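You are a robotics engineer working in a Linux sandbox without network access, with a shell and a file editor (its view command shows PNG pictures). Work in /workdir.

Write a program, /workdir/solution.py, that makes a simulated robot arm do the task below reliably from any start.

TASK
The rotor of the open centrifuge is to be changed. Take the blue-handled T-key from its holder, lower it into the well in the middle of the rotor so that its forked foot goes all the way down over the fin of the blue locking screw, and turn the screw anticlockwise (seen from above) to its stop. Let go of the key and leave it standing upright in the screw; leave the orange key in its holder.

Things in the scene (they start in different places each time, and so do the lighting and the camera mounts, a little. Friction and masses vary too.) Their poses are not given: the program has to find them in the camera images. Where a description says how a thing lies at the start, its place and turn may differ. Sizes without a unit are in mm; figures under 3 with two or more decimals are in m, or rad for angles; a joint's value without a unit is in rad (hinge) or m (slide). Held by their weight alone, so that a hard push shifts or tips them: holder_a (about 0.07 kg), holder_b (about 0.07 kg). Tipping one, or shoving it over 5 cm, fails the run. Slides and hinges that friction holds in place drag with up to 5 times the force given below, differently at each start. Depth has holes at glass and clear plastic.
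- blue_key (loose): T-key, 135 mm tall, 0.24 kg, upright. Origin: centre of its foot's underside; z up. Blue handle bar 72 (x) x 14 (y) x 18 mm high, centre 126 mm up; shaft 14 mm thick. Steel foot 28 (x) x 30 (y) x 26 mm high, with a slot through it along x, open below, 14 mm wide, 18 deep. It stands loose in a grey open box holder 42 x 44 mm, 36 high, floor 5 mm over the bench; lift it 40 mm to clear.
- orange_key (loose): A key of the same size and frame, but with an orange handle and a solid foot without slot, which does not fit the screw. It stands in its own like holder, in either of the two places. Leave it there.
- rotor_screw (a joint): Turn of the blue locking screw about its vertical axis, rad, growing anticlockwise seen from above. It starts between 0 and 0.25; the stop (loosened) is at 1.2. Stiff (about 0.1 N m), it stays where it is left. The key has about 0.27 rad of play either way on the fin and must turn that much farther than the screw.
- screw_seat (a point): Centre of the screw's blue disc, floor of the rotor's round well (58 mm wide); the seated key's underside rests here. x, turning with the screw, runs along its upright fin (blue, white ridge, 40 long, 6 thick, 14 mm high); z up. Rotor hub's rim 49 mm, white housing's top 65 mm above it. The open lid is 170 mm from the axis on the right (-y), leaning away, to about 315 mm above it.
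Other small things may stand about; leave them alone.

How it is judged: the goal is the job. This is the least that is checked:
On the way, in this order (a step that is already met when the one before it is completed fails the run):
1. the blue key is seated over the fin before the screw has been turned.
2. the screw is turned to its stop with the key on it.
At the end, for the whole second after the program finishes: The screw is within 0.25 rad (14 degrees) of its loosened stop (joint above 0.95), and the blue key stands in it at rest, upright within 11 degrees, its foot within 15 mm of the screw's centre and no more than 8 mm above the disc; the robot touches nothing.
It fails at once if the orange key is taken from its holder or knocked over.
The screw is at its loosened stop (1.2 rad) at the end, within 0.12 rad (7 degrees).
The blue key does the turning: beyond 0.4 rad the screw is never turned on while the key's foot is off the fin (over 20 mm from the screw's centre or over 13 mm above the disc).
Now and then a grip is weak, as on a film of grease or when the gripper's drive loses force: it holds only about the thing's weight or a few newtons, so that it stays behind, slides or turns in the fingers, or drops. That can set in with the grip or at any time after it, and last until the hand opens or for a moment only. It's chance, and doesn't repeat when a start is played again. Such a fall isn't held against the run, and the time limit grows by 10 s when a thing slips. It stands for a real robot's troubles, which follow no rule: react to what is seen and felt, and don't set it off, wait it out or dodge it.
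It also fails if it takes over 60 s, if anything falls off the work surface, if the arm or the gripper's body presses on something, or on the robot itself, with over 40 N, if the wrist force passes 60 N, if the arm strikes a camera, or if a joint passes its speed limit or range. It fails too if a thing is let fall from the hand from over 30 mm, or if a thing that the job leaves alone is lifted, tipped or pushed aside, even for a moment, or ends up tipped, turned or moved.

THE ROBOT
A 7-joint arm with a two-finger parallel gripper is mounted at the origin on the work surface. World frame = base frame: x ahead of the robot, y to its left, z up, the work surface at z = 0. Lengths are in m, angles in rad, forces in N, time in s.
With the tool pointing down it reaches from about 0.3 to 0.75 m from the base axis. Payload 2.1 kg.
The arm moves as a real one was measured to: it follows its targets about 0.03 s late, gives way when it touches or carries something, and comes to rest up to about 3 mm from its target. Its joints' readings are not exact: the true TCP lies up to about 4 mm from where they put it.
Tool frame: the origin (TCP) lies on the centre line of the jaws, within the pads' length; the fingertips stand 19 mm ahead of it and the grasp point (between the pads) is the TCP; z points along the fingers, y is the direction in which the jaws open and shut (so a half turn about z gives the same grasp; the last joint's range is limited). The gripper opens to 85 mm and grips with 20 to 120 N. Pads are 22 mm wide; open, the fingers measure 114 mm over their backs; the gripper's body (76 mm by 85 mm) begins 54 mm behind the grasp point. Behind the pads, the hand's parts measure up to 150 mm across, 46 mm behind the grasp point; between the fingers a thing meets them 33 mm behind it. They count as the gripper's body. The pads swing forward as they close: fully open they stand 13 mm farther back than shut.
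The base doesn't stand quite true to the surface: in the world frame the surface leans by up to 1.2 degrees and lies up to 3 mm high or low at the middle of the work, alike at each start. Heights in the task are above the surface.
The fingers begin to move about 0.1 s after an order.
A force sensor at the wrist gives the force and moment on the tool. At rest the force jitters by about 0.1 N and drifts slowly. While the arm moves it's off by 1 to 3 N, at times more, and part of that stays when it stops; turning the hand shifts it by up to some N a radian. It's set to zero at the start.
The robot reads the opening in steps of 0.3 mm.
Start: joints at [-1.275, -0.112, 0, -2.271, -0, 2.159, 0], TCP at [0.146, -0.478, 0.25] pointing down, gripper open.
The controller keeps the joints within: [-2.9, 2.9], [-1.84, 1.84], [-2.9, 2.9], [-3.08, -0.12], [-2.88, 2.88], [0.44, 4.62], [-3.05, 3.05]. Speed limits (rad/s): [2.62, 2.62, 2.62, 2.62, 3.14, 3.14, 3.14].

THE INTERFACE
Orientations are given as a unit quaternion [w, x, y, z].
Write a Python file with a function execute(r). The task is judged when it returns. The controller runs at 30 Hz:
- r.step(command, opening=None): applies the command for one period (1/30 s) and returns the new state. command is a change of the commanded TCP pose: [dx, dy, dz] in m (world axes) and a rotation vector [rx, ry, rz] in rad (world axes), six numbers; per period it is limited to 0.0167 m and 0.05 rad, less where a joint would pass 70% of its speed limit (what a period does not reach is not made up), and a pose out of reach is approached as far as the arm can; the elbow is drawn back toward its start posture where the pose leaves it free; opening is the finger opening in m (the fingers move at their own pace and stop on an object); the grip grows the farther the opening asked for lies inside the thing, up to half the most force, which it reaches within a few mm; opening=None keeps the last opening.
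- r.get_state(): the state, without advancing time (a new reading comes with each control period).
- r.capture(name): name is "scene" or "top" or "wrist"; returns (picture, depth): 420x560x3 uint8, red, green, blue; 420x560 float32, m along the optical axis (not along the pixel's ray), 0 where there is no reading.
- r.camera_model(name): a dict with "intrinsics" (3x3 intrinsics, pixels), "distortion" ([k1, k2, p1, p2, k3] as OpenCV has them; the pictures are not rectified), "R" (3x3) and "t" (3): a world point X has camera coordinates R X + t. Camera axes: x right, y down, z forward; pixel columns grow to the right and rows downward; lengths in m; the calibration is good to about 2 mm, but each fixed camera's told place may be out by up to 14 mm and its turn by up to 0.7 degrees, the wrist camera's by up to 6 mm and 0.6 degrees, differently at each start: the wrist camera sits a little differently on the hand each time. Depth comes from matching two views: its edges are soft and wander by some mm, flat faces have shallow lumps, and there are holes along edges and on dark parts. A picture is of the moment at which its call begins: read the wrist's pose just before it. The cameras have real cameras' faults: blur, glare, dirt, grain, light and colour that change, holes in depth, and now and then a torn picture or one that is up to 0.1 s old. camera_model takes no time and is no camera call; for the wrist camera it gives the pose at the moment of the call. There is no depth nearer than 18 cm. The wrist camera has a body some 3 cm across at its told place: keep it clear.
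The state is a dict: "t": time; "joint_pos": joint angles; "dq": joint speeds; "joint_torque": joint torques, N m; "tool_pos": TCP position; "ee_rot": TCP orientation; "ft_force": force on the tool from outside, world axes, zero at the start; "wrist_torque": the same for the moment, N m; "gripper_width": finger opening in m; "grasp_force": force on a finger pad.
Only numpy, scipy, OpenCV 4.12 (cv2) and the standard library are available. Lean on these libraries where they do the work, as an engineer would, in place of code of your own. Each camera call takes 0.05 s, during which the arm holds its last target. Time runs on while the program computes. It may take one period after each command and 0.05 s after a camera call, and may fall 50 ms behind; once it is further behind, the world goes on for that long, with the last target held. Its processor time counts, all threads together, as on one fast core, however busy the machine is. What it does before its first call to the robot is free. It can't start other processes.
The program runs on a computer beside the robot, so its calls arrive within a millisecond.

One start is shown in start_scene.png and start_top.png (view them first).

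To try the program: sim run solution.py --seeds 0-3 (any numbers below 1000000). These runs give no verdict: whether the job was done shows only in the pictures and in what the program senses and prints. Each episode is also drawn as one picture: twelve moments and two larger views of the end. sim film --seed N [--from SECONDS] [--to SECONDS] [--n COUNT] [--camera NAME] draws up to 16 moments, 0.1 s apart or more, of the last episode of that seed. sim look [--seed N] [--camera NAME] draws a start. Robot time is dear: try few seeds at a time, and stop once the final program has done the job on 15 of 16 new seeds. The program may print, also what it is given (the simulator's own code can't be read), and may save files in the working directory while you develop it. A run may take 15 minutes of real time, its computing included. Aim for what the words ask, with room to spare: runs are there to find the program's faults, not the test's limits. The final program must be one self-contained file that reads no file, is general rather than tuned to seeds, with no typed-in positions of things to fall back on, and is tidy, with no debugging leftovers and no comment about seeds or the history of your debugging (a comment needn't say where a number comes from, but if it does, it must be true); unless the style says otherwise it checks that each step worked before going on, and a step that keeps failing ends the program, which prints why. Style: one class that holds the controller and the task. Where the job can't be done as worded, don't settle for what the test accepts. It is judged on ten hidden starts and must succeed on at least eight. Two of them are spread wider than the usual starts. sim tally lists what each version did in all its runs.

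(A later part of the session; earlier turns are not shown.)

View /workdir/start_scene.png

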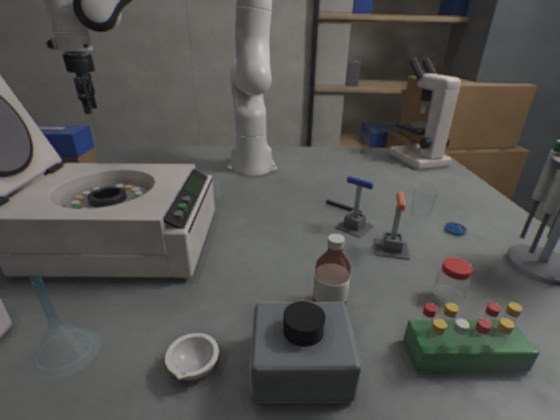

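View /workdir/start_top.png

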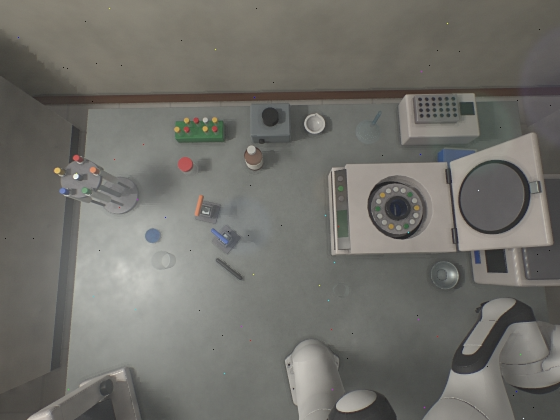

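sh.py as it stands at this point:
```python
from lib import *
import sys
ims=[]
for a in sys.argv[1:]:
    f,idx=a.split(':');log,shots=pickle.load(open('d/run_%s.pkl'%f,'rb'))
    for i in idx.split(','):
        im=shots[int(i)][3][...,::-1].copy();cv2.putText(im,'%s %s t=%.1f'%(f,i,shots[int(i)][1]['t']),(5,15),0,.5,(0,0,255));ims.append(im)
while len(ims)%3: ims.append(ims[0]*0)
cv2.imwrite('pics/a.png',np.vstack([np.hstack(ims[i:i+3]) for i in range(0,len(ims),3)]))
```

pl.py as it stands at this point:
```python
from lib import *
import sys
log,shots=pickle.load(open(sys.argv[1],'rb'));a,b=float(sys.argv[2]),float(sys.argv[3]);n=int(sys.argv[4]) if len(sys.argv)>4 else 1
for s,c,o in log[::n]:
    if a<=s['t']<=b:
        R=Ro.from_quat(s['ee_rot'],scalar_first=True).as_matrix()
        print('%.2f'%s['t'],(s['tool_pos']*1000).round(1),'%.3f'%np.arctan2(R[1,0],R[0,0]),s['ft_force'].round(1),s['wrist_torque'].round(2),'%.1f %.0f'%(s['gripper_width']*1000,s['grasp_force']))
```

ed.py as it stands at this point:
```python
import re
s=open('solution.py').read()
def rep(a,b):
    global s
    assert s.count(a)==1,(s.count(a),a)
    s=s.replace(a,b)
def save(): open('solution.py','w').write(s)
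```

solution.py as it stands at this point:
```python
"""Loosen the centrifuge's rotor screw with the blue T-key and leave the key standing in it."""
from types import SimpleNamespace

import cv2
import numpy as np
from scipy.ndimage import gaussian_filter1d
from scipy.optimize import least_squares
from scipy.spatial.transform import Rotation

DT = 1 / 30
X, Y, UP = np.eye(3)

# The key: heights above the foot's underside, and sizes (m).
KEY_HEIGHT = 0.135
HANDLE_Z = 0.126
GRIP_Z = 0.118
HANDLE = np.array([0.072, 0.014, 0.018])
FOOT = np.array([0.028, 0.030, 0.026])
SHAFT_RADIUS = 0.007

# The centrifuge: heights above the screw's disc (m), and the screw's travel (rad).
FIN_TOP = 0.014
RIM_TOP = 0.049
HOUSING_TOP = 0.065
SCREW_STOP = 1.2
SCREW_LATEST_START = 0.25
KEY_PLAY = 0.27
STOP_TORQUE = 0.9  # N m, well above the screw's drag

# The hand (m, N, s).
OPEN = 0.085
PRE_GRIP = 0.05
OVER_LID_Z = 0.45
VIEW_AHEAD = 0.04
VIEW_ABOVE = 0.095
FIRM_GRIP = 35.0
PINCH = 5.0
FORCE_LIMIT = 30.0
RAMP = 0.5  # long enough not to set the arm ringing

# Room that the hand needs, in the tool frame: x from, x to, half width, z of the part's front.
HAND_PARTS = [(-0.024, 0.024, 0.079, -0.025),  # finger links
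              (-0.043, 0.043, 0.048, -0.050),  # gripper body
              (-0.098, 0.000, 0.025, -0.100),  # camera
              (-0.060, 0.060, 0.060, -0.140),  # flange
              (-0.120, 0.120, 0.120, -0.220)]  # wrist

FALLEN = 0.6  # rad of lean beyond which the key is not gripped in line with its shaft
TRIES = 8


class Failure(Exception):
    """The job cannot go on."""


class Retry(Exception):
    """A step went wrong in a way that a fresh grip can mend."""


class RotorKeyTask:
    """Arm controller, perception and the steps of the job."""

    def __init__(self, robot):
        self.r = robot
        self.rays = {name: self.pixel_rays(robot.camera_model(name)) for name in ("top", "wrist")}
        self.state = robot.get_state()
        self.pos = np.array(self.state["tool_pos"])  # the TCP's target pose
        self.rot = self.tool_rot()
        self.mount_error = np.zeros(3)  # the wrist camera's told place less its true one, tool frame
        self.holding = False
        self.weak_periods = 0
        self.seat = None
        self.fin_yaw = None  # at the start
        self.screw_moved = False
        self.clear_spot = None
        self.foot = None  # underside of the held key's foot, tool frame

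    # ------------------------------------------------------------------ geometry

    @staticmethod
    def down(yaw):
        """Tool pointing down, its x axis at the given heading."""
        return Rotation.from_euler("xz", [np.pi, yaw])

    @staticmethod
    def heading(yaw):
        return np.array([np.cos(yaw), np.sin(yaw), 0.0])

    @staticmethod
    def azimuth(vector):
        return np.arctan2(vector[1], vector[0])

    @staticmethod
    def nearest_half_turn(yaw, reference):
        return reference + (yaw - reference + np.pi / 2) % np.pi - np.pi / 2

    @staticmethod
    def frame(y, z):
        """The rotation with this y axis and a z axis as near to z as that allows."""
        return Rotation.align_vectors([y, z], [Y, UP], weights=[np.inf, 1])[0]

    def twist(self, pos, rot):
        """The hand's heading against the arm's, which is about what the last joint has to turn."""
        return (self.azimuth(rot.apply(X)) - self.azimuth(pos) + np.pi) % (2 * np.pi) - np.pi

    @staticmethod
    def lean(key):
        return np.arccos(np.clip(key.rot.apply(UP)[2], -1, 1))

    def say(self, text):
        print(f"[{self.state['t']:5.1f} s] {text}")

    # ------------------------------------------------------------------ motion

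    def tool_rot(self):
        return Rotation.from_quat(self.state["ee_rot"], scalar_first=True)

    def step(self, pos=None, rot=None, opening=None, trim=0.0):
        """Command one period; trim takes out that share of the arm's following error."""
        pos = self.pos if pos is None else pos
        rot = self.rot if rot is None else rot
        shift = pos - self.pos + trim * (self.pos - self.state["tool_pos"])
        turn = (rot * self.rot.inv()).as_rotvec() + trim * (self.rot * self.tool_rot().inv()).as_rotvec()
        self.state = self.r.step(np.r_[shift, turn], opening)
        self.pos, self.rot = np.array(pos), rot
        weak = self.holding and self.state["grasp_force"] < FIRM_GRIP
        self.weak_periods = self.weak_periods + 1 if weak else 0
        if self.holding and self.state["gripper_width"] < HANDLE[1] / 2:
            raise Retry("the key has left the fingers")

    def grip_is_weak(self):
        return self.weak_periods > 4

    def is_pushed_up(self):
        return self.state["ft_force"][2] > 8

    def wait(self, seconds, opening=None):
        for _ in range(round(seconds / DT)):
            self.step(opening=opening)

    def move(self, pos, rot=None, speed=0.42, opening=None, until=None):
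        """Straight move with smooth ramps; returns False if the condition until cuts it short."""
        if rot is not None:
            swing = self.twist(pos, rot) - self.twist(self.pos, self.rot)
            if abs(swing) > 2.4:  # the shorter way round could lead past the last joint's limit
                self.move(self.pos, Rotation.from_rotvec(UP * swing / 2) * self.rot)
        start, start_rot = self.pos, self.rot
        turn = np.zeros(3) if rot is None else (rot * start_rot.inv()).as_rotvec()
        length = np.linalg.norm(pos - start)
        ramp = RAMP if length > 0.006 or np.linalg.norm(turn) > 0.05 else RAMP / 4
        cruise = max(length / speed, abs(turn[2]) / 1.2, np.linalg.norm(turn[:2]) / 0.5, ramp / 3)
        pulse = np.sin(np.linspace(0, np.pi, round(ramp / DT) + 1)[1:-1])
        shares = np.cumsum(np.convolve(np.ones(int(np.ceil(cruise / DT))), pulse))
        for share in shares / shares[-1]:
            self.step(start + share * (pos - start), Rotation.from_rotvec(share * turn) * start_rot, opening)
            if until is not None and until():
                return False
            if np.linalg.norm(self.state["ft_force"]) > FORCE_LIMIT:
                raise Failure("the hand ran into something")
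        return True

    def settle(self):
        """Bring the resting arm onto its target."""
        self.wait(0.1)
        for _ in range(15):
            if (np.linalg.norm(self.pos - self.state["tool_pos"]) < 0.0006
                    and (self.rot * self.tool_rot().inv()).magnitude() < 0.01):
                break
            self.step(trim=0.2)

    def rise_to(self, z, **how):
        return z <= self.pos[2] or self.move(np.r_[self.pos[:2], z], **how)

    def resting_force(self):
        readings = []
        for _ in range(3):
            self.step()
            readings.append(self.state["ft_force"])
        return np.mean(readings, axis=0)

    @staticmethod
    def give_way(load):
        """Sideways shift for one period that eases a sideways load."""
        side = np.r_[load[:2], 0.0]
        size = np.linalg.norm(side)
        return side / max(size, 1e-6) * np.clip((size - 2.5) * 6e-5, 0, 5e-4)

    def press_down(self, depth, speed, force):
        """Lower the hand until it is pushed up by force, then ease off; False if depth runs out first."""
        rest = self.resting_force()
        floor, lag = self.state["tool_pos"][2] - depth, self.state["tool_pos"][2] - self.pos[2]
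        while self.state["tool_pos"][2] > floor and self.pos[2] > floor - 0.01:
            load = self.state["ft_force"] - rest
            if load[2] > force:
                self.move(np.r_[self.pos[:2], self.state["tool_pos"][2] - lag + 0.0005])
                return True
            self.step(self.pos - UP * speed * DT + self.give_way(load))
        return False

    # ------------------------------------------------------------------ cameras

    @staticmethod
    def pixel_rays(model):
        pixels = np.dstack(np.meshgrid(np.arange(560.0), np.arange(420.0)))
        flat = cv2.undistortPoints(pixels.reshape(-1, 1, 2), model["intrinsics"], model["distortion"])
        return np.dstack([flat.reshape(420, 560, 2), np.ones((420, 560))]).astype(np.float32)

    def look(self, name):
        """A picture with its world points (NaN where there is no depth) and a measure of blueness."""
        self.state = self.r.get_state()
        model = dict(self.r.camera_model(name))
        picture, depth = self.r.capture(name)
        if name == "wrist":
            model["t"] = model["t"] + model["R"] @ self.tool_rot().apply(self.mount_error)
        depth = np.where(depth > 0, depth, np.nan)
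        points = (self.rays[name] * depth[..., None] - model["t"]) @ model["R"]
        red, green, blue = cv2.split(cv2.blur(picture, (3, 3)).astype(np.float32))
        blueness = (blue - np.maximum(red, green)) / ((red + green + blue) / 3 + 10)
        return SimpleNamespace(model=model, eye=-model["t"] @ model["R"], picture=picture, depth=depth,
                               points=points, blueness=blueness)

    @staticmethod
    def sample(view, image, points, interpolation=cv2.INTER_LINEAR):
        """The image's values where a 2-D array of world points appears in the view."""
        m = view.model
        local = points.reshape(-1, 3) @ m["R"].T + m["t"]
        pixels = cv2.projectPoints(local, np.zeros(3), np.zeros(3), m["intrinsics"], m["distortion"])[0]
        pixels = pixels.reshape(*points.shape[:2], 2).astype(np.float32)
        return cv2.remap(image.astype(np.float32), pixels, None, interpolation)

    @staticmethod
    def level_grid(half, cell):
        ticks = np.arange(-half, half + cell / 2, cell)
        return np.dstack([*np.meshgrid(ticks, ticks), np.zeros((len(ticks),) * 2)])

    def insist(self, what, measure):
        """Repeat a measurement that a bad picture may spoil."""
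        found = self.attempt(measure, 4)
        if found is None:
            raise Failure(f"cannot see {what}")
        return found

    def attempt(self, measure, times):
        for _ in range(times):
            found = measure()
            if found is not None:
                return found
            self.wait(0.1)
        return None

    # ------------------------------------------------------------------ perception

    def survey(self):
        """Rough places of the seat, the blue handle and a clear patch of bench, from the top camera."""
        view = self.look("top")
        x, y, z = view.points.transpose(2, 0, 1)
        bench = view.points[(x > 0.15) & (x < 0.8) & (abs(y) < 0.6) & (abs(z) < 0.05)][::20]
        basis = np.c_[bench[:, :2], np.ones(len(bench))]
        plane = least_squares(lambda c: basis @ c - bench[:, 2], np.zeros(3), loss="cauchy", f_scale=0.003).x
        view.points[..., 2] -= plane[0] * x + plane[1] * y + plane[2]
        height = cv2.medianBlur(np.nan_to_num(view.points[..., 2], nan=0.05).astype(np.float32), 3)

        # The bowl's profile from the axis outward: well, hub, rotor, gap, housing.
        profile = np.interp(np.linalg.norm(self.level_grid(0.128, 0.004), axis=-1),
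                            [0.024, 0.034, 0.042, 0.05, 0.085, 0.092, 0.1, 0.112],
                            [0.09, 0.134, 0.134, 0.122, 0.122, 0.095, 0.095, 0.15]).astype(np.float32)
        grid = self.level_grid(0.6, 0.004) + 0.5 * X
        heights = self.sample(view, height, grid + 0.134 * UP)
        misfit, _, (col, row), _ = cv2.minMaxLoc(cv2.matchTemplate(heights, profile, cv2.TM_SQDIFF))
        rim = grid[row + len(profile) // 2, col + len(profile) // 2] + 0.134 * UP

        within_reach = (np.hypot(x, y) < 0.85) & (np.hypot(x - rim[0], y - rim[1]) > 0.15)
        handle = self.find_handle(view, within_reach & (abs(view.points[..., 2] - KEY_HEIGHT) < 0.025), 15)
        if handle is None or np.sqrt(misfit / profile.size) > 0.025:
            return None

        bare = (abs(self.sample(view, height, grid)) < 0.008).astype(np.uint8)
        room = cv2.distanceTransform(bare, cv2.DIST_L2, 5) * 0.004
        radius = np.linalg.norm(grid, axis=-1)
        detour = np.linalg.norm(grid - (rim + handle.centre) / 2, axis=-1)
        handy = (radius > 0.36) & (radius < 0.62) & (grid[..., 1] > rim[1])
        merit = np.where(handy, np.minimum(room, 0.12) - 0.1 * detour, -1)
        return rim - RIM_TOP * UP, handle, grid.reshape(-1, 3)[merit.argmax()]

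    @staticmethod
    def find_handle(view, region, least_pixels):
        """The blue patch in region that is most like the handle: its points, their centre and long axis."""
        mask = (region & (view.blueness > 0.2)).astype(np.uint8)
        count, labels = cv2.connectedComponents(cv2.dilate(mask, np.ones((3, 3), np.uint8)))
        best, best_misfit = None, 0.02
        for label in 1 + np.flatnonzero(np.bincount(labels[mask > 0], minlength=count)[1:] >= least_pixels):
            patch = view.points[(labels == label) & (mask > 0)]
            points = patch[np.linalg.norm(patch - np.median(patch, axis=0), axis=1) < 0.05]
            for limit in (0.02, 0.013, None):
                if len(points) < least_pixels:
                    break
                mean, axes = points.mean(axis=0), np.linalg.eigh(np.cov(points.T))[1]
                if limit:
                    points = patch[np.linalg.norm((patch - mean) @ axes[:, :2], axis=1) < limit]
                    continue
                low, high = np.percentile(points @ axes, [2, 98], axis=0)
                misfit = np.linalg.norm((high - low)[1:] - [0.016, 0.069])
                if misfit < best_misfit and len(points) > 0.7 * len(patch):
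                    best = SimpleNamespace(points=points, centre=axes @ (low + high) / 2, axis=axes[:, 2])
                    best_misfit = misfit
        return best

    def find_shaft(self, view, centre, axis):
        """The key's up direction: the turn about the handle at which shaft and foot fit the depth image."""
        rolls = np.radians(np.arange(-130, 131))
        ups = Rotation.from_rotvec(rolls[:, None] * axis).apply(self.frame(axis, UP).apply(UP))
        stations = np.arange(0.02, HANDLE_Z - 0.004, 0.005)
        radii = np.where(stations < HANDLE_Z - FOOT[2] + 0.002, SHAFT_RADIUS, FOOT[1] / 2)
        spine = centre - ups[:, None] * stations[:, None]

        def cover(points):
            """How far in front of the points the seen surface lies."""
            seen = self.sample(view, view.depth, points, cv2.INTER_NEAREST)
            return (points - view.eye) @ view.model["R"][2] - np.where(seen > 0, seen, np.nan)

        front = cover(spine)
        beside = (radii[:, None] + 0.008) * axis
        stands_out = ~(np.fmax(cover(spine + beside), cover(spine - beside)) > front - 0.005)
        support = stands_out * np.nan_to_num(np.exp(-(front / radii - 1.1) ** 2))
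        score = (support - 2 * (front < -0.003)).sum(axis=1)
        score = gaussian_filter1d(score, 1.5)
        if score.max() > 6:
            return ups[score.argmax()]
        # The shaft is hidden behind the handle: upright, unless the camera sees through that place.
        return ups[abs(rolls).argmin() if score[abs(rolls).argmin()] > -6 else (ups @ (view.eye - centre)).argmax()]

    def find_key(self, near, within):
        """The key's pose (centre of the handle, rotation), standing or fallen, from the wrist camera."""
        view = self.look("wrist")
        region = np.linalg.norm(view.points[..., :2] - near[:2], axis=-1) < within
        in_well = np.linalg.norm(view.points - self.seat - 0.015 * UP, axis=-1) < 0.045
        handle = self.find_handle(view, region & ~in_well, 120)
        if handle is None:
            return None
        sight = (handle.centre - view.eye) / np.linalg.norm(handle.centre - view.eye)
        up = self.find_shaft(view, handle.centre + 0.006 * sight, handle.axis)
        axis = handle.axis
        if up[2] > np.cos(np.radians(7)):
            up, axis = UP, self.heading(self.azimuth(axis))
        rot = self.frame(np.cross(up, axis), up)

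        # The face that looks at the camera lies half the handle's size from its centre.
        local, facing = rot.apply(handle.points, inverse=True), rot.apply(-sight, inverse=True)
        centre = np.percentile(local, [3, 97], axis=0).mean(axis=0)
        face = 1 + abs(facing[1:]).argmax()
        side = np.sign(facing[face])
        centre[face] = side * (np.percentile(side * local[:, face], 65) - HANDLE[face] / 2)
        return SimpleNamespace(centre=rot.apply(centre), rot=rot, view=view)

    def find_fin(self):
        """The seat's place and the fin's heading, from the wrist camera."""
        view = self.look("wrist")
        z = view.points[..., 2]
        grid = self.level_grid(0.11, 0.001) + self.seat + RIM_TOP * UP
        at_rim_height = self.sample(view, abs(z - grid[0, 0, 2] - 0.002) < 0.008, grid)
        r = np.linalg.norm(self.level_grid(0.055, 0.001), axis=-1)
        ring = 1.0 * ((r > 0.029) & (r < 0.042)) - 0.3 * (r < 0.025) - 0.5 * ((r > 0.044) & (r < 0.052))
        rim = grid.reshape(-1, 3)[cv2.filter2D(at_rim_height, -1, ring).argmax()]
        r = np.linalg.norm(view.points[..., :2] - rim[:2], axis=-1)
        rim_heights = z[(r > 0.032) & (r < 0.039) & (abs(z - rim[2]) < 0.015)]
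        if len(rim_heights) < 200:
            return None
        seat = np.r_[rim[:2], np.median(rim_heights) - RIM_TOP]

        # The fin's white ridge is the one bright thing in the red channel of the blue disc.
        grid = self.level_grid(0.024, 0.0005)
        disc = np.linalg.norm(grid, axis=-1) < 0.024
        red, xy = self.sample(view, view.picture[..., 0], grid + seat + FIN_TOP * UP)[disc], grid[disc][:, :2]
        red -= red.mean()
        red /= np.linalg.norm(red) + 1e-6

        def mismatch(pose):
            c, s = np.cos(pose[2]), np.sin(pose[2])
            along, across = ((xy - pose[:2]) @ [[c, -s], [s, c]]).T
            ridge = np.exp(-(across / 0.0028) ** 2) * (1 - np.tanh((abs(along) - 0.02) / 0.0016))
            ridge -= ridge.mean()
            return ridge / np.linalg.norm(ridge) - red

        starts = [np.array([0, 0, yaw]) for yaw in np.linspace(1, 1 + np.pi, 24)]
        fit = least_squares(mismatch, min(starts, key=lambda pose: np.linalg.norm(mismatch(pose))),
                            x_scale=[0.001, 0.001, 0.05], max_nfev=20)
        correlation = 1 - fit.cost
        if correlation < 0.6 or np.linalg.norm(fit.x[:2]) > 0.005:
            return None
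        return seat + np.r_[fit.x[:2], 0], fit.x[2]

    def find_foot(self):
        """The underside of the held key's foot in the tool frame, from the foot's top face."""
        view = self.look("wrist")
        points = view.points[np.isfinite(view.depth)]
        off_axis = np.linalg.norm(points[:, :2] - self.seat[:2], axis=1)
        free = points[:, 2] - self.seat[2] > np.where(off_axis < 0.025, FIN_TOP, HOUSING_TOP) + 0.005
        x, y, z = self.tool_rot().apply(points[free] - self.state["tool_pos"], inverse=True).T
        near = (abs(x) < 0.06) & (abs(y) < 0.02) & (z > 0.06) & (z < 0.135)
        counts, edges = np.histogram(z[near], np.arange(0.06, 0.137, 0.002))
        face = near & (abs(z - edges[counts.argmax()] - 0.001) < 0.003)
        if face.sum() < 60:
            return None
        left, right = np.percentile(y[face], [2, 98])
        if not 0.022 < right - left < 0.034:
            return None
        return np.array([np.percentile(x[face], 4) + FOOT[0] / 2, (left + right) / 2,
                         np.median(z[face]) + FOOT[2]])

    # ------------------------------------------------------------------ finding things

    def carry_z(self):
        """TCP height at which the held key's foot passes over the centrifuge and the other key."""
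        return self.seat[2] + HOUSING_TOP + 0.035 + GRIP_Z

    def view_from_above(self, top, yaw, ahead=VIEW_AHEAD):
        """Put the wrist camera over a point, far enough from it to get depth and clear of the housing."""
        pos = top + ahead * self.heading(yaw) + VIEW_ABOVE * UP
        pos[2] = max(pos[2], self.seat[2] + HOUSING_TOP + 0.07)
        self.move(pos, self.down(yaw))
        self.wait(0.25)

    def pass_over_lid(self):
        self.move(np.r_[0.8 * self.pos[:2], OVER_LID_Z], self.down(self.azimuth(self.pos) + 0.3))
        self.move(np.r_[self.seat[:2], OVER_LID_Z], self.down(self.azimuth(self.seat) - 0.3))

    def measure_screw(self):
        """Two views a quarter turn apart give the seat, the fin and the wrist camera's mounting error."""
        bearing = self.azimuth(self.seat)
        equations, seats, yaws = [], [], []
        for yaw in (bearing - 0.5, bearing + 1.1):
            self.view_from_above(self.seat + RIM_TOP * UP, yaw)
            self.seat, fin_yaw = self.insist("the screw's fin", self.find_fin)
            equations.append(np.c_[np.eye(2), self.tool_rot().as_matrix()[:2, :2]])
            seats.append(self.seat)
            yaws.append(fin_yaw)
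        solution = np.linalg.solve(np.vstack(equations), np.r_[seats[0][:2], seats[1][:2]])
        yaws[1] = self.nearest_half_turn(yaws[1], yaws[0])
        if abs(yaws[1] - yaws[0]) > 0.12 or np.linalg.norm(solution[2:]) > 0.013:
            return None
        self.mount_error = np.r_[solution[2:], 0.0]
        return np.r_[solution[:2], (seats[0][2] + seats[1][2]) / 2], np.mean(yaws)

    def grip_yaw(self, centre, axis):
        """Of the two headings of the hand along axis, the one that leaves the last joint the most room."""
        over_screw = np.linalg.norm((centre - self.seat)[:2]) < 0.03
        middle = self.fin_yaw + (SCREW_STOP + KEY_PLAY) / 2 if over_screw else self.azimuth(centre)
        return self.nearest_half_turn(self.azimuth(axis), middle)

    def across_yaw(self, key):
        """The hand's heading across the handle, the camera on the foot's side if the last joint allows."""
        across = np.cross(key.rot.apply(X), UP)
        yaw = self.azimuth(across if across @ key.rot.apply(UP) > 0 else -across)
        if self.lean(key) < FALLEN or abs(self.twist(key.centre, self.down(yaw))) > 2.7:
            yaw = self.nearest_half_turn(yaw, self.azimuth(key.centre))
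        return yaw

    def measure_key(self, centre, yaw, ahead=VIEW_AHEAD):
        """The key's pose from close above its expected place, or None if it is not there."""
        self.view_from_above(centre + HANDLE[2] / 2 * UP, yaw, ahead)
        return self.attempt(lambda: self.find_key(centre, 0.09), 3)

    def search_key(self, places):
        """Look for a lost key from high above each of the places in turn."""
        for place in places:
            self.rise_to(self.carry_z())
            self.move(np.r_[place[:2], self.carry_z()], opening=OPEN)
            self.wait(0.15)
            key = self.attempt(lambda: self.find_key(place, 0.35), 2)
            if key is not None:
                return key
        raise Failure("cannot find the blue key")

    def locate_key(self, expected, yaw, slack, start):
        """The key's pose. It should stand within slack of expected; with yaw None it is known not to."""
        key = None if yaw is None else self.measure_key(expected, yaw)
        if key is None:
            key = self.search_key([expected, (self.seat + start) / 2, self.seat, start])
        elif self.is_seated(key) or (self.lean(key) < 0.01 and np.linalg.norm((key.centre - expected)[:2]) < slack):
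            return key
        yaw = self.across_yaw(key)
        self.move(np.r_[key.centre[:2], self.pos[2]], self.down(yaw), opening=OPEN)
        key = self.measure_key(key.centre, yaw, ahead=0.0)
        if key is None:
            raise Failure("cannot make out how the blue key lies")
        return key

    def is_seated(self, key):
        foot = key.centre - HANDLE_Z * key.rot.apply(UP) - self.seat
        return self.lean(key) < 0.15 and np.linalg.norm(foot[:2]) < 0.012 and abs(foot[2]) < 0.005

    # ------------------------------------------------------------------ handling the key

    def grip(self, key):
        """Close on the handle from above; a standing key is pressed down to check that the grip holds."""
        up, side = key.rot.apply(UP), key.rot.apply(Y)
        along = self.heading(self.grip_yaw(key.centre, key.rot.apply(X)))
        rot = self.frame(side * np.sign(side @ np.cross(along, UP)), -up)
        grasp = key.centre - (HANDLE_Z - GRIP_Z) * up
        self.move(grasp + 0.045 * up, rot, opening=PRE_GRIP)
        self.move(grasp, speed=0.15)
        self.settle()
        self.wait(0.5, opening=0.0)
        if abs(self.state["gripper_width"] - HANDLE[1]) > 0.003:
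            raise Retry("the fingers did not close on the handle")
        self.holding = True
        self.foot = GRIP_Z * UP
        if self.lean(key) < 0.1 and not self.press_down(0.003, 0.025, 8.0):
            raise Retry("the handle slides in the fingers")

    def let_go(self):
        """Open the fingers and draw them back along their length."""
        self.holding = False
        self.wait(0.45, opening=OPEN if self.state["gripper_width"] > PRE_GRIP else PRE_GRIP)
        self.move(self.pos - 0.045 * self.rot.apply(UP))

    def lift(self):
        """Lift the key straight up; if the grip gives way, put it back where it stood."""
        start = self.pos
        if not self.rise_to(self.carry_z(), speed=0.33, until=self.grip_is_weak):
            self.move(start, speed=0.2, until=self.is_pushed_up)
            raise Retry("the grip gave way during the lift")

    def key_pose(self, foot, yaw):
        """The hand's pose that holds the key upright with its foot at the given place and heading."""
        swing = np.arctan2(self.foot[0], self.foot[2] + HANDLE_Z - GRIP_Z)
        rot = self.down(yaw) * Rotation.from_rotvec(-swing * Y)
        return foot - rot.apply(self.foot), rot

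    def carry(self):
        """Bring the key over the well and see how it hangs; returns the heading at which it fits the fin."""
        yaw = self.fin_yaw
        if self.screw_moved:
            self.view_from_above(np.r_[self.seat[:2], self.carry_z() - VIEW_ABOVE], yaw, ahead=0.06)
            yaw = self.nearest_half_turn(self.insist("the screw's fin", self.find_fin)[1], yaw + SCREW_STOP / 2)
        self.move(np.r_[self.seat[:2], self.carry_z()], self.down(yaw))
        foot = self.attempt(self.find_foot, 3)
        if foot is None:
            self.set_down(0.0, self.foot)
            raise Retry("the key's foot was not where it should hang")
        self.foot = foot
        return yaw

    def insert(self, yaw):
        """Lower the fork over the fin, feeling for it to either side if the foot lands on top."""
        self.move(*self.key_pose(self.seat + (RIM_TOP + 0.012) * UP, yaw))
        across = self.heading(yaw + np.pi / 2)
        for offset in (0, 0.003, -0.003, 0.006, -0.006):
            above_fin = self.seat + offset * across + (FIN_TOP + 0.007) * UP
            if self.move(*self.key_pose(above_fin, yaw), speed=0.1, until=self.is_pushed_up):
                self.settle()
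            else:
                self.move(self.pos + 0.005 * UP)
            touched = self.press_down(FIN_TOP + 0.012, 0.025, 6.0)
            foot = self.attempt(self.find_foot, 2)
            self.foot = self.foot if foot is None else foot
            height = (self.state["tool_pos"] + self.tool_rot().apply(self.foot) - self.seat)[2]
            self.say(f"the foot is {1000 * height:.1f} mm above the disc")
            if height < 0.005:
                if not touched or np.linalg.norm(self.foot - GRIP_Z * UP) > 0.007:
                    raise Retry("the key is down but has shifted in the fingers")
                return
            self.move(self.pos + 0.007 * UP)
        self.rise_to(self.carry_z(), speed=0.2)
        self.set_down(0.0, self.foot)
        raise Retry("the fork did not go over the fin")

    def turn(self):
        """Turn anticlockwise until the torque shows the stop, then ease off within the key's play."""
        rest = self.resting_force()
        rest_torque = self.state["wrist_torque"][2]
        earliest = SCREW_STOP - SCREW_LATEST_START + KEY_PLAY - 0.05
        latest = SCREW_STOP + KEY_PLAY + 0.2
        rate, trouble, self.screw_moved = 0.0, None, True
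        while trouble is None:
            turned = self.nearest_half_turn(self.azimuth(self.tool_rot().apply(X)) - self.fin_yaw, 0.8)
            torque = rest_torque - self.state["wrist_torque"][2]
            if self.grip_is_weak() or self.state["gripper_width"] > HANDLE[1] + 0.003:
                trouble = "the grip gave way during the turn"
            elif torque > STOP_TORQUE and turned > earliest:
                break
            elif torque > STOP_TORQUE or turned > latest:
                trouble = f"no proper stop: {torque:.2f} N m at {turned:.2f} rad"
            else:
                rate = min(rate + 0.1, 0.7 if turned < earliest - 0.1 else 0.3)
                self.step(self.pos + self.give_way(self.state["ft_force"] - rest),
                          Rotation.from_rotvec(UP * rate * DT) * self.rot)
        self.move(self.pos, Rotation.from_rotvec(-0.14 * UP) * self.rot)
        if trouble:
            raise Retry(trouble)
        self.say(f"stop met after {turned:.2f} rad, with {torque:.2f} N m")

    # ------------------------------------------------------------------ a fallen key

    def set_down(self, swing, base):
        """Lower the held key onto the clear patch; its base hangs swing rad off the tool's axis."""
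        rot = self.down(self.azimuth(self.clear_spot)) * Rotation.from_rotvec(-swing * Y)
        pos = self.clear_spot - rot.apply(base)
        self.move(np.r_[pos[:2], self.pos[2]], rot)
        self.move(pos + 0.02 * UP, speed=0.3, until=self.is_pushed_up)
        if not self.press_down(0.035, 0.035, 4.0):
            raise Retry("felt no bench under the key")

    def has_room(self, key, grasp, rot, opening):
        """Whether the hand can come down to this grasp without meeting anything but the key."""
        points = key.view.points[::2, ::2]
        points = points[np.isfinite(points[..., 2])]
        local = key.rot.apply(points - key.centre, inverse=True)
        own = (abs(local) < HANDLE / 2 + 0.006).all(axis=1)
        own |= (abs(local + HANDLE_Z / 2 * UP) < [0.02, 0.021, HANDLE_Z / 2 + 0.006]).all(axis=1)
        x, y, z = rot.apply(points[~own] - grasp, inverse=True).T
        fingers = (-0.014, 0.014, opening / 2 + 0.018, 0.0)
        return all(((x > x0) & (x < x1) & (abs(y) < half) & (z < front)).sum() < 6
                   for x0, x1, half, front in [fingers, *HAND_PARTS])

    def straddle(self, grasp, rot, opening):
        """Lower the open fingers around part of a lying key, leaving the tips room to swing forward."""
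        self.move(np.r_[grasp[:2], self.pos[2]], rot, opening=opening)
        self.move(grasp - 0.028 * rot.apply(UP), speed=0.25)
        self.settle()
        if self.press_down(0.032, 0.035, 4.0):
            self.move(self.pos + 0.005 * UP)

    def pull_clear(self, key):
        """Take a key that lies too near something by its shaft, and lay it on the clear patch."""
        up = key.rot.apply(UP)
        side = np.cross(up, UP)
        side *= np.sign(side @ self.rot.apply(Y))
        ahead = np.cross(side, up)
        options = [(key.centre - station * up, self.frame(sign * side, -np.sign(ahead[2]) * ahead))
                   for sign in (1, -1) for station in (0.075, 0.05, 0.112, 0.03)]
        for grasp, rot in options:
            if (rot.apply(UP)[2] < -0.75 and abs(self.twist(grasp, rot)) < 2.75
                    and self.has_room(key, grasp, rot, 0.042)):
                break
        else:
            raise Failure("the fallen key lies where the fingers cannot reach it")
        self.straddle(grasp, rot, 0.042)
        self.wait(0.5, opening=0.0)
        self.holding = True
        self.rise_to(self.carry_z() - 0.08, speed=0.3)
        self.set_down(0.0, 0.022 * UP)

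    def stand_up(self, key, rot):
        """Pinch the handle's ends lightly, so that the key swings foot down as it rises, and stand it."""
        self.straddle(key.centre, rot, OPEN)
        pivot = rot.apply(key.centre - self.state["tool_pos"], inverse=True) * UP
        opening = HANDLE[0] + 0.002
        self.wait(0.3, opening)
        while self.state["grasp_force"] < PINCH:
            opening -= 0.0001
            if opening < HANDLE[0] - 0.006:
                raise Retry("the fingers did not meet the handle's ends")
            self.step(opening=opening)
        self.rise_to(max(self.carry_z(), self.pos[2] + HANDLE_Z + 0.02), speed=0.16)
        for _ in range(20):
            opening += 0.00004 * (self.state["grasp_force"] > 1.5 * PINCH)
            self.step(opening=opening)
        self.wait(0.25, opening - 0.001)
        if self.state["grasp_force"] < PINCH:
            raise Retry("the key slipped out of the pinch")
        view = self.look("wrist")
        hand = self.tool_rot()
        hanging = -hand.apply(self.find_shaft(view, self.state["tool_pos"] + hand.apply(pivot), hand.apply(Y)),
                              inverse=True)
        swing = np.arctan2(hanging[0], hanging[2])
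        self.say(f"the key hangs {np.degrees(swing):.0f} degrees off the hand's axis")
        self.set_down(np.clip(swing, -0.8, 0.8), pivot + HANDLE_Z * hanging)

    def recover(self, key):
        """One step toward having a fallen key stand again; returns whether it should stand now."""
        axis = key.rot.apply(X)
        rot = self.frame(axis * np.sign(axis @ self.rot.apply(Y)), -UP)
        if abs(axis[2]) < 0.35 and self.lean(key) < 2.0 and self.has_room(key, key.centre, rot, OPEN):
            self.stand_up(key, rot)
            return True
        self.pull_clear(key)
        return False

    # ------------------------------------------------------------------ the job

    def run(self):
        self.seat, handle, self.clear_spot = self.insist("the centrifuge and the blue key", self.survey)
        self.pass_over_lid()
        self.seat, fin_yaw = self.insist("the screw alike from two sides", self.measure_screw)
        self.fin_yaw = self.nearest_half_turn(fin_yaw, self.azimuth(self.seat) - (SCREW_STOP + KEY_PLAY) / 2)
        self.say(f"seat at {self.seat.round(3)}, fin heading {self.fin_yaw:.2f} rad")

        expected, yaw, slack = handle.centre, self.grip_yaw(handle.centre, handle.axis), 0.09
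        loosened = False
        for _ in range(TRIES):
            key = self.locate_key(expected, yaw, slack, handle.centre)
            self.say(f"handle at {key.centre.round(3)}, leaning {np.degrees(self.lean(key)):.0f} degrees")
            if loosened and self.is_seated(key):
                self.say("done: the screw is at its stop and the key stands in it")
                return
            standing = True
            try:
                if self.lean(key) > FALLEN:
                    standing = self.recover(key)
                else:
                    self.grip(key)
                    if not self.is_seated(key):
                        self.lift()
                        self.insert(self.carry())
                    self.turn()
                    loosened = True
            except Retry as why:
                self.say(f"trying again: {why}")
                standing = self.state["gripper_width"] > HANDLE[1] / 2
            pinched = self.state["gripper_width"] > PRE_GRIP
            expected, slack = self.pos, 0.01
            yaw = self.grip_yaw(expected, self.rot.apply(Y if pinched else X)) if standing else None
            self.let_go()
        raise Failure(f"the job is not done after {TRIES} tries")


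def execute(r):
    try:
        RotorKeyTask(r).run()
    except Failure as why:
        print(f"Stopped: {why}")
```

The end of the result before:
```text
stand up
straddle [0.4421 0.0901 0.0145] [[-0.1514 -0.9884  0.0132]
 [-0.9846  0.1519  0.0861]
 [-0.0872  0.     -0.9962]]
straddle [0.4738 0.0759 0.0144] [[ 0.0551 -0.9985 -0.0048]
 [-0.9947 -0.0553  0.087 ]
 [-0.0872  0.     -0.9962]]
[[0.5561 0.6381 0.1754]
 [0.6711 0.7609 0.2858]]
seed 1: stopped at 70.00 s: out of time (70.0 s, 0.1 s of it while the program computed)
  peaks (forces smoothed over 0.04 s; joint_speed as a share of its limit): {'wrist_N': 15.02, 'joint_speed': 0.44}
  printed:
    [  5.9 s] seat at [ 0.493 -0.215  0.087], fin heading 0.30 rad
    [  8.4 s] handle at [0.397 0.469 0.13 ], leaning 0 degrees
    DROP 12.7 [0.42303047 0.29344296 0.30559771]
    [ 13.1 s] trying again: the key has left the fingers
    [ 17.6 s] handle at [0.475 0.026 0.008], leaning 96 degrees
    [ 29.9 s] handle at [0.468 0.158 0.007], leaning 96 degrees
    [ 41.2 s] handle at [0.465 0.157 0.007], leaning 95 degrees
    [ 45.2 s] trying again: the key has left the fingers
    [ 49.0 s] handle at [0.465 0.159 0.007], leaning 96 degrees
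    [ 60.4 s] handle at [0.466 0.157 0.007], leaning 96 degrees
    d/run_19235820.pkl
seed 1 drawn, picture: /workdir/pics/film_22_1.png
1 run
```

```bash
cd /workdir; python3 sh.py 19235820:4,5,6,7,8,9; python3 pl.py d/run_19235820.pkl 17.6 30 8
```

View /workdir/pics/a.png

```text
17.77 [475.   27.1 223.1] -1.280 [-0.1 -0.4  0.1] [-0.03 -0.    0.  ] 84.9 0
18.03 [465.3  62.5 222. ] -1.274 [ 0.4  0.2 -0.2] [-0.07 -0.03  0.  ] 48.5 0
18.30 [453.7  98.  222.7] -1.271 [ 0.   0.5 -0.2] [-0.05 -0.02  0.01] 42.0 0
18.57 [452.2  96.7 217. ] -1.274 [-0.5 -0.3  1.9] [-0.11 -0.01  0.01] 42.0 0
18.83 [451.9  95.7 160.9] -1.274 [-0.2  0.3  0.4] [-0.12 -0.03 -0.  ] 42.0 0
19.10 [452.2  94.5  96.4] -1.274 [-0.1  0.3  0.1] [-0.11 -0.03  0.01] 42.0 0
19.37 [452.5  93.7  46.4] -1.274 [-0.  -0.4 -1.5] [-0.13 -0.04  0.  ] 42.0 0
19.63 [454.6  94.2  44.1] -1.274 [-0.  -0.1 -0.1] [-0.13 -0.04  0.  ] 42.0 0
19.90 [453.1  94.2  40.1] -1.273 [-0.1  0.1  0.2] [-0.12 -0.03  0.  ] 42.0 0
20.17 [453.1  94.1  29.6] -1.273 [0.  0.2 0.2] [-0.12 -0.05  0.  ] 42.0 0
20.43 [453.   94.   20.4] -1.273 [ 0.3  0.3 -0.4] [-0.12 -0.04  0.  ] 42.0 0
20.70 [453.8  94.2  17.8] -1.273 [ 0.2 -0.1  0.2] [-0.13 -0.06 -0.  ] 42.0 0
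20.97 [455.1  94.8  23.9] -1.273 [ 0.5  0.1 -0.2] [-0.11 -0.08 -0.01] 33.6 0
21.23 [454.1  94.6  23.4] -1.272 [ 0.2 -0.   0.2] [-0.14 -0.04 -0.01] 11.6 59
21.50 [454.6  94.7  25.7] -1.272 [-0.3 -0.1 -4.9] [-0.2  -0.05  0.01] 11.6 59
21.77 [456.7  95.7  85.9] -1.272 [ 0.6 -0.3 -2.6] [-0.17 -0.11  0.  ] 11.6 59
22.03 [454.7  95.4 163.6] -1.271 [ 0.1  0.2 -3.4] [-0.17 -0.06 -0.  ] 11.6 59
22.30 [453.9  95.1 222.4] -1.272 [ 0.3  0.  -0.4] [-0.16 -0.03  0.01] 11.6 59
22.57 [453.1  94.9 224.8] -1.263 [ 0.3 -0.1 -2.8] [-0.2  -0.06  0.01] 11.6 59
22.83 [448.2  99.9 223.7] -1.073 [ 0.6  0.  -2.4] [-0.17 -0.08  0.  ] 11.6 59
23.10 [435.9 107.7 224.5] -0.755 [-0.1  0.4 -3.4] [-0.1  -0.04  0.01] 11.6 59
23.37 [424.1 115.1 224.4] -0.436 [ 0.2  0.  -2.4] [-0.05 -0.02  0.02] 11.6 59
23.63 [412.2 122.5 224.7] -0.117 [-0.   0.2 -2.7] [-0.02  0.02  0.01] 11.6 59
23.90 [400.6 129.9 224.8] 0.189 [ 0.   0.8 -2.1] [0.02 0.08 0.02] 11.6 59
24.17 [395.3 132.5 224.6] 0.319 [-0.   1.  -2.4] [0.02 0.12 0.02] 11.6 59
24.43 [394.2 132.  217.5] 0.321 [ 0.   0.5 -0.2] [0.   0.11 0.02] 11.6 59
24.70 [393.  131.6 151.6] 0.322 [ 0.2  1.7 -2.7] [0.01 0.12 0.02] 11.6 59
24.97 [393.3 131.3  75.8] 0.322 [ 0.5  0.4 -3.8] [0.02 0.11 0.01] 11.6 59
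25.23 [394.4 131.2  39.7] 0.322 [ 0.2  0.9 -3.5] [0.02 0.11 0.01] 11.6 59
25.50 [394.9 131.6  40. ] 0.322 [ 0.   0.7 -2.3] [-0.01  0.12  0.02] 11.6 59
25.77 [394.2 131.4  29. ] 0.322 [ 0.   1.1 -2.7] [0.01 0.11 0.01] 11.6 59
26.03 [395.8 131.9  26.1] 0.322 [-0.2  0.6  0.5] [-0.1   0.34  0.02] 11.6 59
26.30 [395.9 132.   26.7] 0.322 [0.1 0.9 0.1] [0.01 0.09 0.02] 34.7 0
26.57 [395.9 132.   26.8] 0.322 [ 0.1  0.9 -0.4] [0.01 0.1  0.02] 49.9 0
26.83 [398.1 133.1  48.3] 0.321 [-0.3  1.1 -0.3] [0.02 0.07 0.01] 49.9 0
27.10 [396.3 132.7  74.7] 0.322 [0.3 0.8 0.6] [0.02 0.07 0.01] 49.9 0
27.37 [397.5 133.   88.8] 0.322 [-0.1  0.7 -2.8] [0.02 0.1  0.02] 49.9 0
27.63 [397.3 133.3 193.5] 0.323 [ 0.5  0.6 -0.1] [0.01 0.09 0.01] 49.9 0
27.90 [396.3 132.9 288.8] 0.323 [0.3 0.7 1.8] [0.01 0.09 0.02] 49.9 0
28.17 [395.2 132.5 306.8] 0.323 [ 0.2  1.1 -0.2] [0.02 0.09 0.02] 49.9 0
28.48 [395.3 132.5 306.1] 0.323 [0.1 0.7 0.1] [0.01 0.1  0.02] 84.9 0
28.75 [425.6 143.2 306.7] 0.323 [-1.3  0.6  1.2] [-0.02  0.17  0.01] 84.9 0
29.02 [471.2 158.8 303.3] 0.322 [ 2.   1.4 -0.4] [ 0.07 -0.06  0.03] 84.9 0
29.28 [466.9 157.6 294.9] 0.322 [-0.4  0.7  2.5] [-0.    0.09  0.02] 84.9 0
29.55 [467.7 157.9 227.1] 0.322 [ 0.3  1.1 -2.5] [0.03 0.08 0.02] 84.9 0
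29.82 [469.  158.3 223.3] 0.322 [0.  0.9 0.4] [0.01 0.08 0.01] 84.9 0
```

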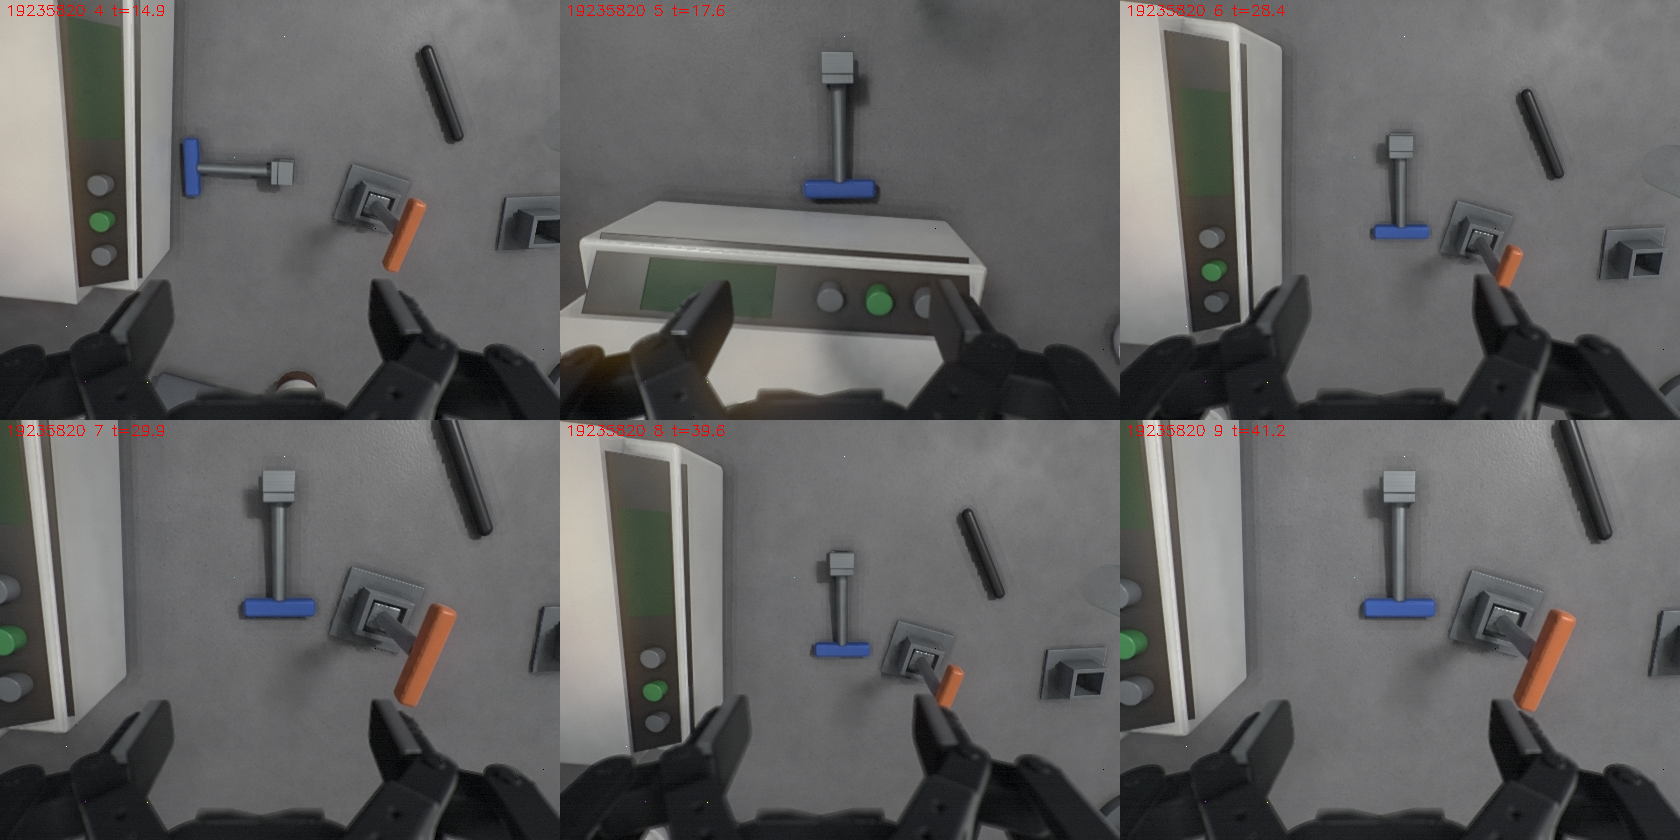

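```bash
cd /workdir; cat > e3.py <<'E'
import ed
from ed import rep,save
rep("self.set_down(0.0, 0.022 * UP)","self.set_down(0.0, rot.apply(key.centre - grasp, inverse=True) * X + 0.022 * UP)")
rep('''"""Take a key that lies too near something by its shaft, and lay it on the clear patch."""''','''"""Take a key that lies too near something by its shaft, and lay its handle on the clear patch."""''')
rep("np.minimum(room, 0.12) - 0.1 * detour","np.minimum(room, 0.15) - 0.1 * detour")
rep('''        self.seat, handle, self.clear_spot = self.insist("the centrifuge and the blue key", self.survey)
''','''        rough_seat, handle, rough_spot = self.insist("the centrifuge and the blue key", self.survey)
        self.seat = rough_seat
''')
rep('''        self.say(f"seat at''','''        correction = (self.seat - rough_seat) * [1, 1, 0]
        self.clear_spot, start = rough_spot + correction, handle.centre + correction
        self.say(f"seat at''')
rep('''        yaw = self.across_yaw(key)
        self.move(''','''        elif self.lean(key) > 1.2 and np.cos(self.across_yaw(key) - yaw) > 0.95:
            return key
        yaw = self.across_yaw(key)
        self.move(''')
rep('''It should stand within slack of expected; with yaw None it is known not to."""''','''Unless it stands within slack of expected, it is viewed from across its handle.

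        yaw is the hand's heading for the first look, or None if the key has to be searched for.
        """''')
i=ed.s.index("    def recover(");j=ed.s.index("def execute")
ed.s=ed.s[:i]+'''    def recover(self, key):
        """Stand a fallen key up, or lay it where that can be done; returns the heading for the next look."""
        axis = key.rot.apply(X)
        rot = self.frame(axis * np.sign(axis @ self.rot.apply(Y)), -UP)
        if abs(axis[2]) < 0.35 and self.lean(key) < 2.0 and self.has_room(key, key.centre, rot, OPEN):
            self.stand_up(key, rot)
            return self.grip_yaw(self.clear_spot, self.rot.apply(Y))
        self.pull_clear(key)
        return self.azimuth(self.clear_spot)

'''+ed.s[ed.s.index("    # ------------------------------------------------------------------ the job"):]
i=ed.s.index("        expected, yaw, slack = handle");j=ed.s.index("def execute")
ed.s=ed.s[:i]+'''        expected, yaw, slack = start, self.grip_yaw(start, handle.axis), 0.09
        loosened = False
        for _ in range(TRIES):
            key = self.locate_key(expected, yaw, slack, start)
            self.say(f"handle at {key.centre.round(3)}, leaning {np.degrees(self.lean(key)):.0f} degrees")
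            if loosened and self.is_seated(key):
                self.say("done: the screw is at its stop and the key stands in it")
                return
            try:
                if self.lean(key) > FALLEN:
                    yaw = self.recover(key)
                    expected = np.r_[self.clear_spot[:2], self.pos[2]]
                else:
                    self.grip(key)
                    if not self.is_seated(key):
                        self.lift()
                        self.insert(self.carry())
                    self.turn()
                    loosened = True
                    expected, yaw = self.pos, self.azimuth(self.rot.apply(X))
            except Retry as why:
                self.say(f"trying again: {why}")
                lost = self.state["gripper_width"] < HANDLE[1] / 2
                expected, yaw = self.pos, None if lost else self.azimuth(self.rot.apply(X))
            slack = 0.012
            self.let_go()
        raise Failure(f"the job is not done after {TRIES} tries")


'''+ed.s[j:]
save()
E
python3 e3.py
cat > faults.py <<'E'

# development only: injected faults, chosen by the start
_step=Spy.step
def step(s,c,o=None):
    st=s.log[-1][0] if s.log else None
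    if st is not None:
        t=st['t']
        if not hasattr(s,'t0') and st['grasp_force']>40 and c[2]>0.002: s.t0=t
        if hasattr(s,'t0') and not hasattr(s,'t1') and WHEN(s,st,c): s.t1=t; o=OPENING; print('FAULT',t,st['tool_pos'])
        elif hasattr(s,'t1') and not hasattr(s,'t2') and t>s.t1+LAST: s.t2=1; o=0.0
        elif hasattr(s,'t1') and o is not None: s.t2=1
    return _step(s,c,o)
Spy.step=step
OPENING=0.018; LAST=0.15
E
mk(){ (cat faults.py; echo "$2") > $1; cat solution.py devtail.py $1 > dev_$1; }
mk fa.py "WHEN=lambda s,st,c: st['t']>s.t0+1.55"
mk fb.py "WHEN=lambda s,st,c: st['t']>s.t0+0.35"
mk fc.py "WHEN=lambda s,st,c: st['t']>s.t0+1.5 and st['tool_pos'][2]<0.275"
mk fd.py "WHEN=lambda s,st,c: st['wrist_torque'][2]<-0.1 and st['tool_pos'][2]<0.215 and st['t']>s.t0+3 and c[5]>0.02; OPENING=0.0135; LAST=99"
for x in "fa 1" "fb 3" "fc 5" "fd 6"; do set -- $x; echo == $1; sim run dev_$1.py --seeds $2; done
```

```text
== fa
seed 1: ran (59.61 s, 0.11 s of it while the program computed)
  peaks (forces smoothed over 0.04 s; joint_speed as a share of its limit): {'wrist_N': 19.15, 'joint_speed': 0.49}
  printed:
    [  5.9 s] seat at [ 0.493 -0.215  0.087], fin heading 0.30 rad
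    [  8.3 s] handle at [0.398 0.468 0.13 ], leaning 0 degrees
    FAULT 12.6417 [0.42326631 0.29301078 0.30565798]
    [ 13.0 s] trying again: the key has left the fingers
    [ 17.8 s] handle at [0.451 0.014 0.008], leaning 95 degrees
    [ 28.7 s] handle at [0.346 0.116 0.007], leaning 95 degrees
    [ 36.3 s] the key hangs -2 degrees off the hand's axis
    [ 41.2 s] handle at [0.346 0.115 0.126], leaning 0 degrees
    [ 52.6 s] the foot is 0.3 mm above the disc
    [ 56.3 s] stop met after 1.47 rad, with 0.94 N m
    [ 58.3 s] handle at [ 0.493 -0.215  0.213], leaning 0 degrees
    [ 58.3 s] done: the screw is at its stop and the key stands in it
    d/run_19338103.pkl
seed 1 drawn, picture: /workdir/pics/film_23_1.png
1 run
== fb
seed 3: ran (43.68 s, 0.1 s of it while the program computed)
  peaks (forces smoothed over 0.04 s; joint_speed as a share of its limit): {'wrist_N': 11.5, 'joint_speed': 0.46}
  printed:
    [  6.1 s] seat at [ 0.577 -0.236  0.09 ], fin heading 0.06 rad
    [  7.9 s] handle at [0.439 0.22  0.133], leaning 0 degrees
    FAULT 11.5 [0.440405   0.21979777 0.1952443 ]
    [ 11.9 s] trying again: the key has left the fingers
    [ 16.4 s] handle at [0.438 0.219 0.133], leaning 0 degrees
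    [ 25.7 s] the foot is 0.4 mm above the disc
    [ 27.2 s] trying again: the grip gave way during the turn
    [ 29.2 s] handle at [ 0.577 -0.235  0.216], leaning 0 degrees
    [ 31.9 s] trying again: the handle slides in the fingers
    [ 33.8 s] handle at [ 0.577 -0.235  0.216], leaning 0 degrees
    [ 40.4 s] stop met after 1.52 rad, with 0.93 N m
    [ 42.3 s] handle at [ 0.578 -0.235  0.216], leaning 0 degrees
    [ 42.3 s] done: the screw is at its stop and the key stands in it
    d/run_19384813.pkl
seed 3 drawn, picture: /workdir/pics/film_24_3.png
1 run
== fc
seed 5: ran (29.65 s, 0.05 s of it while the program computed)
  peaks (forces smoothed over 0.04 s; joint_speed as a share of its limit): {'wrist_N': 9.35, 'joint_speed': 0.53}
  printed:
    [  6.3 s] seat at [ 0.57  -0.024  0.082], fin heading -0.11 rad
    [  8.4 s] handle at [0.342 0.327 0.127], leaning 0 degrees
    FAULT 13.9333 [ 0.56892911 -0.02392058  0.27118447]
    [ 14.3 s] trying again: the key has left the fingers
    [ 18.3 s] handle at [ 0.57  -0.026  0.208], leaning 0 degrees
    [ 26.3 s] stop met after 1.54 rad, with 0.91 N m
    [ 28.3 s] handle at [ 0.57  -0.025  0.208], leaning 0 degrees
    [ 28.3 s] done: the screw is at its stop and the key stands in it
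    d/run_19412710.pkl
seed 5 drawn, picture: /workdir/pics/film_25_5.png
1 run
== fd
seed 6: ran (28.27 s, 0.14 s of it while the program computed)
  peaks (forces smoothed over 0.04 s; joint_speed as a share of its limit): {'wrist_N': 10.64, 'joint_speed': 0.56}
  printed:
    [  6.1 s] seat at [ 0.51  -0.093  0.09 ], fin heading 0.18 rad
    [  7.7 s] handle at [0.475 0.245 0.134], leaning 0 degrees
    [ 16.2 s] the foot is 0.4 mm above the disc
    FAULT 16.8417 [ 0.51126211 -0.0927433   0.20807672]
    [ 17.8 s] trying again: the grip gave way during the turn
    [ 19.8 s] handle at [ 0.51  -0.092  0.216], leaning 0 degrees
    [ 25.0 s] stop met after 1.30 rad, with 0.99 N m
    [ 26.9 s] handle at [ 0.511 -0.092  0.216], leaning 0 degrees
    [ 26.9 s] done: the screw is at its stop and the key stands in it
    d/run_19439452.pkl
seed 6 drawn, picture: /workdir/pics/film_26_6.png
1 run
```

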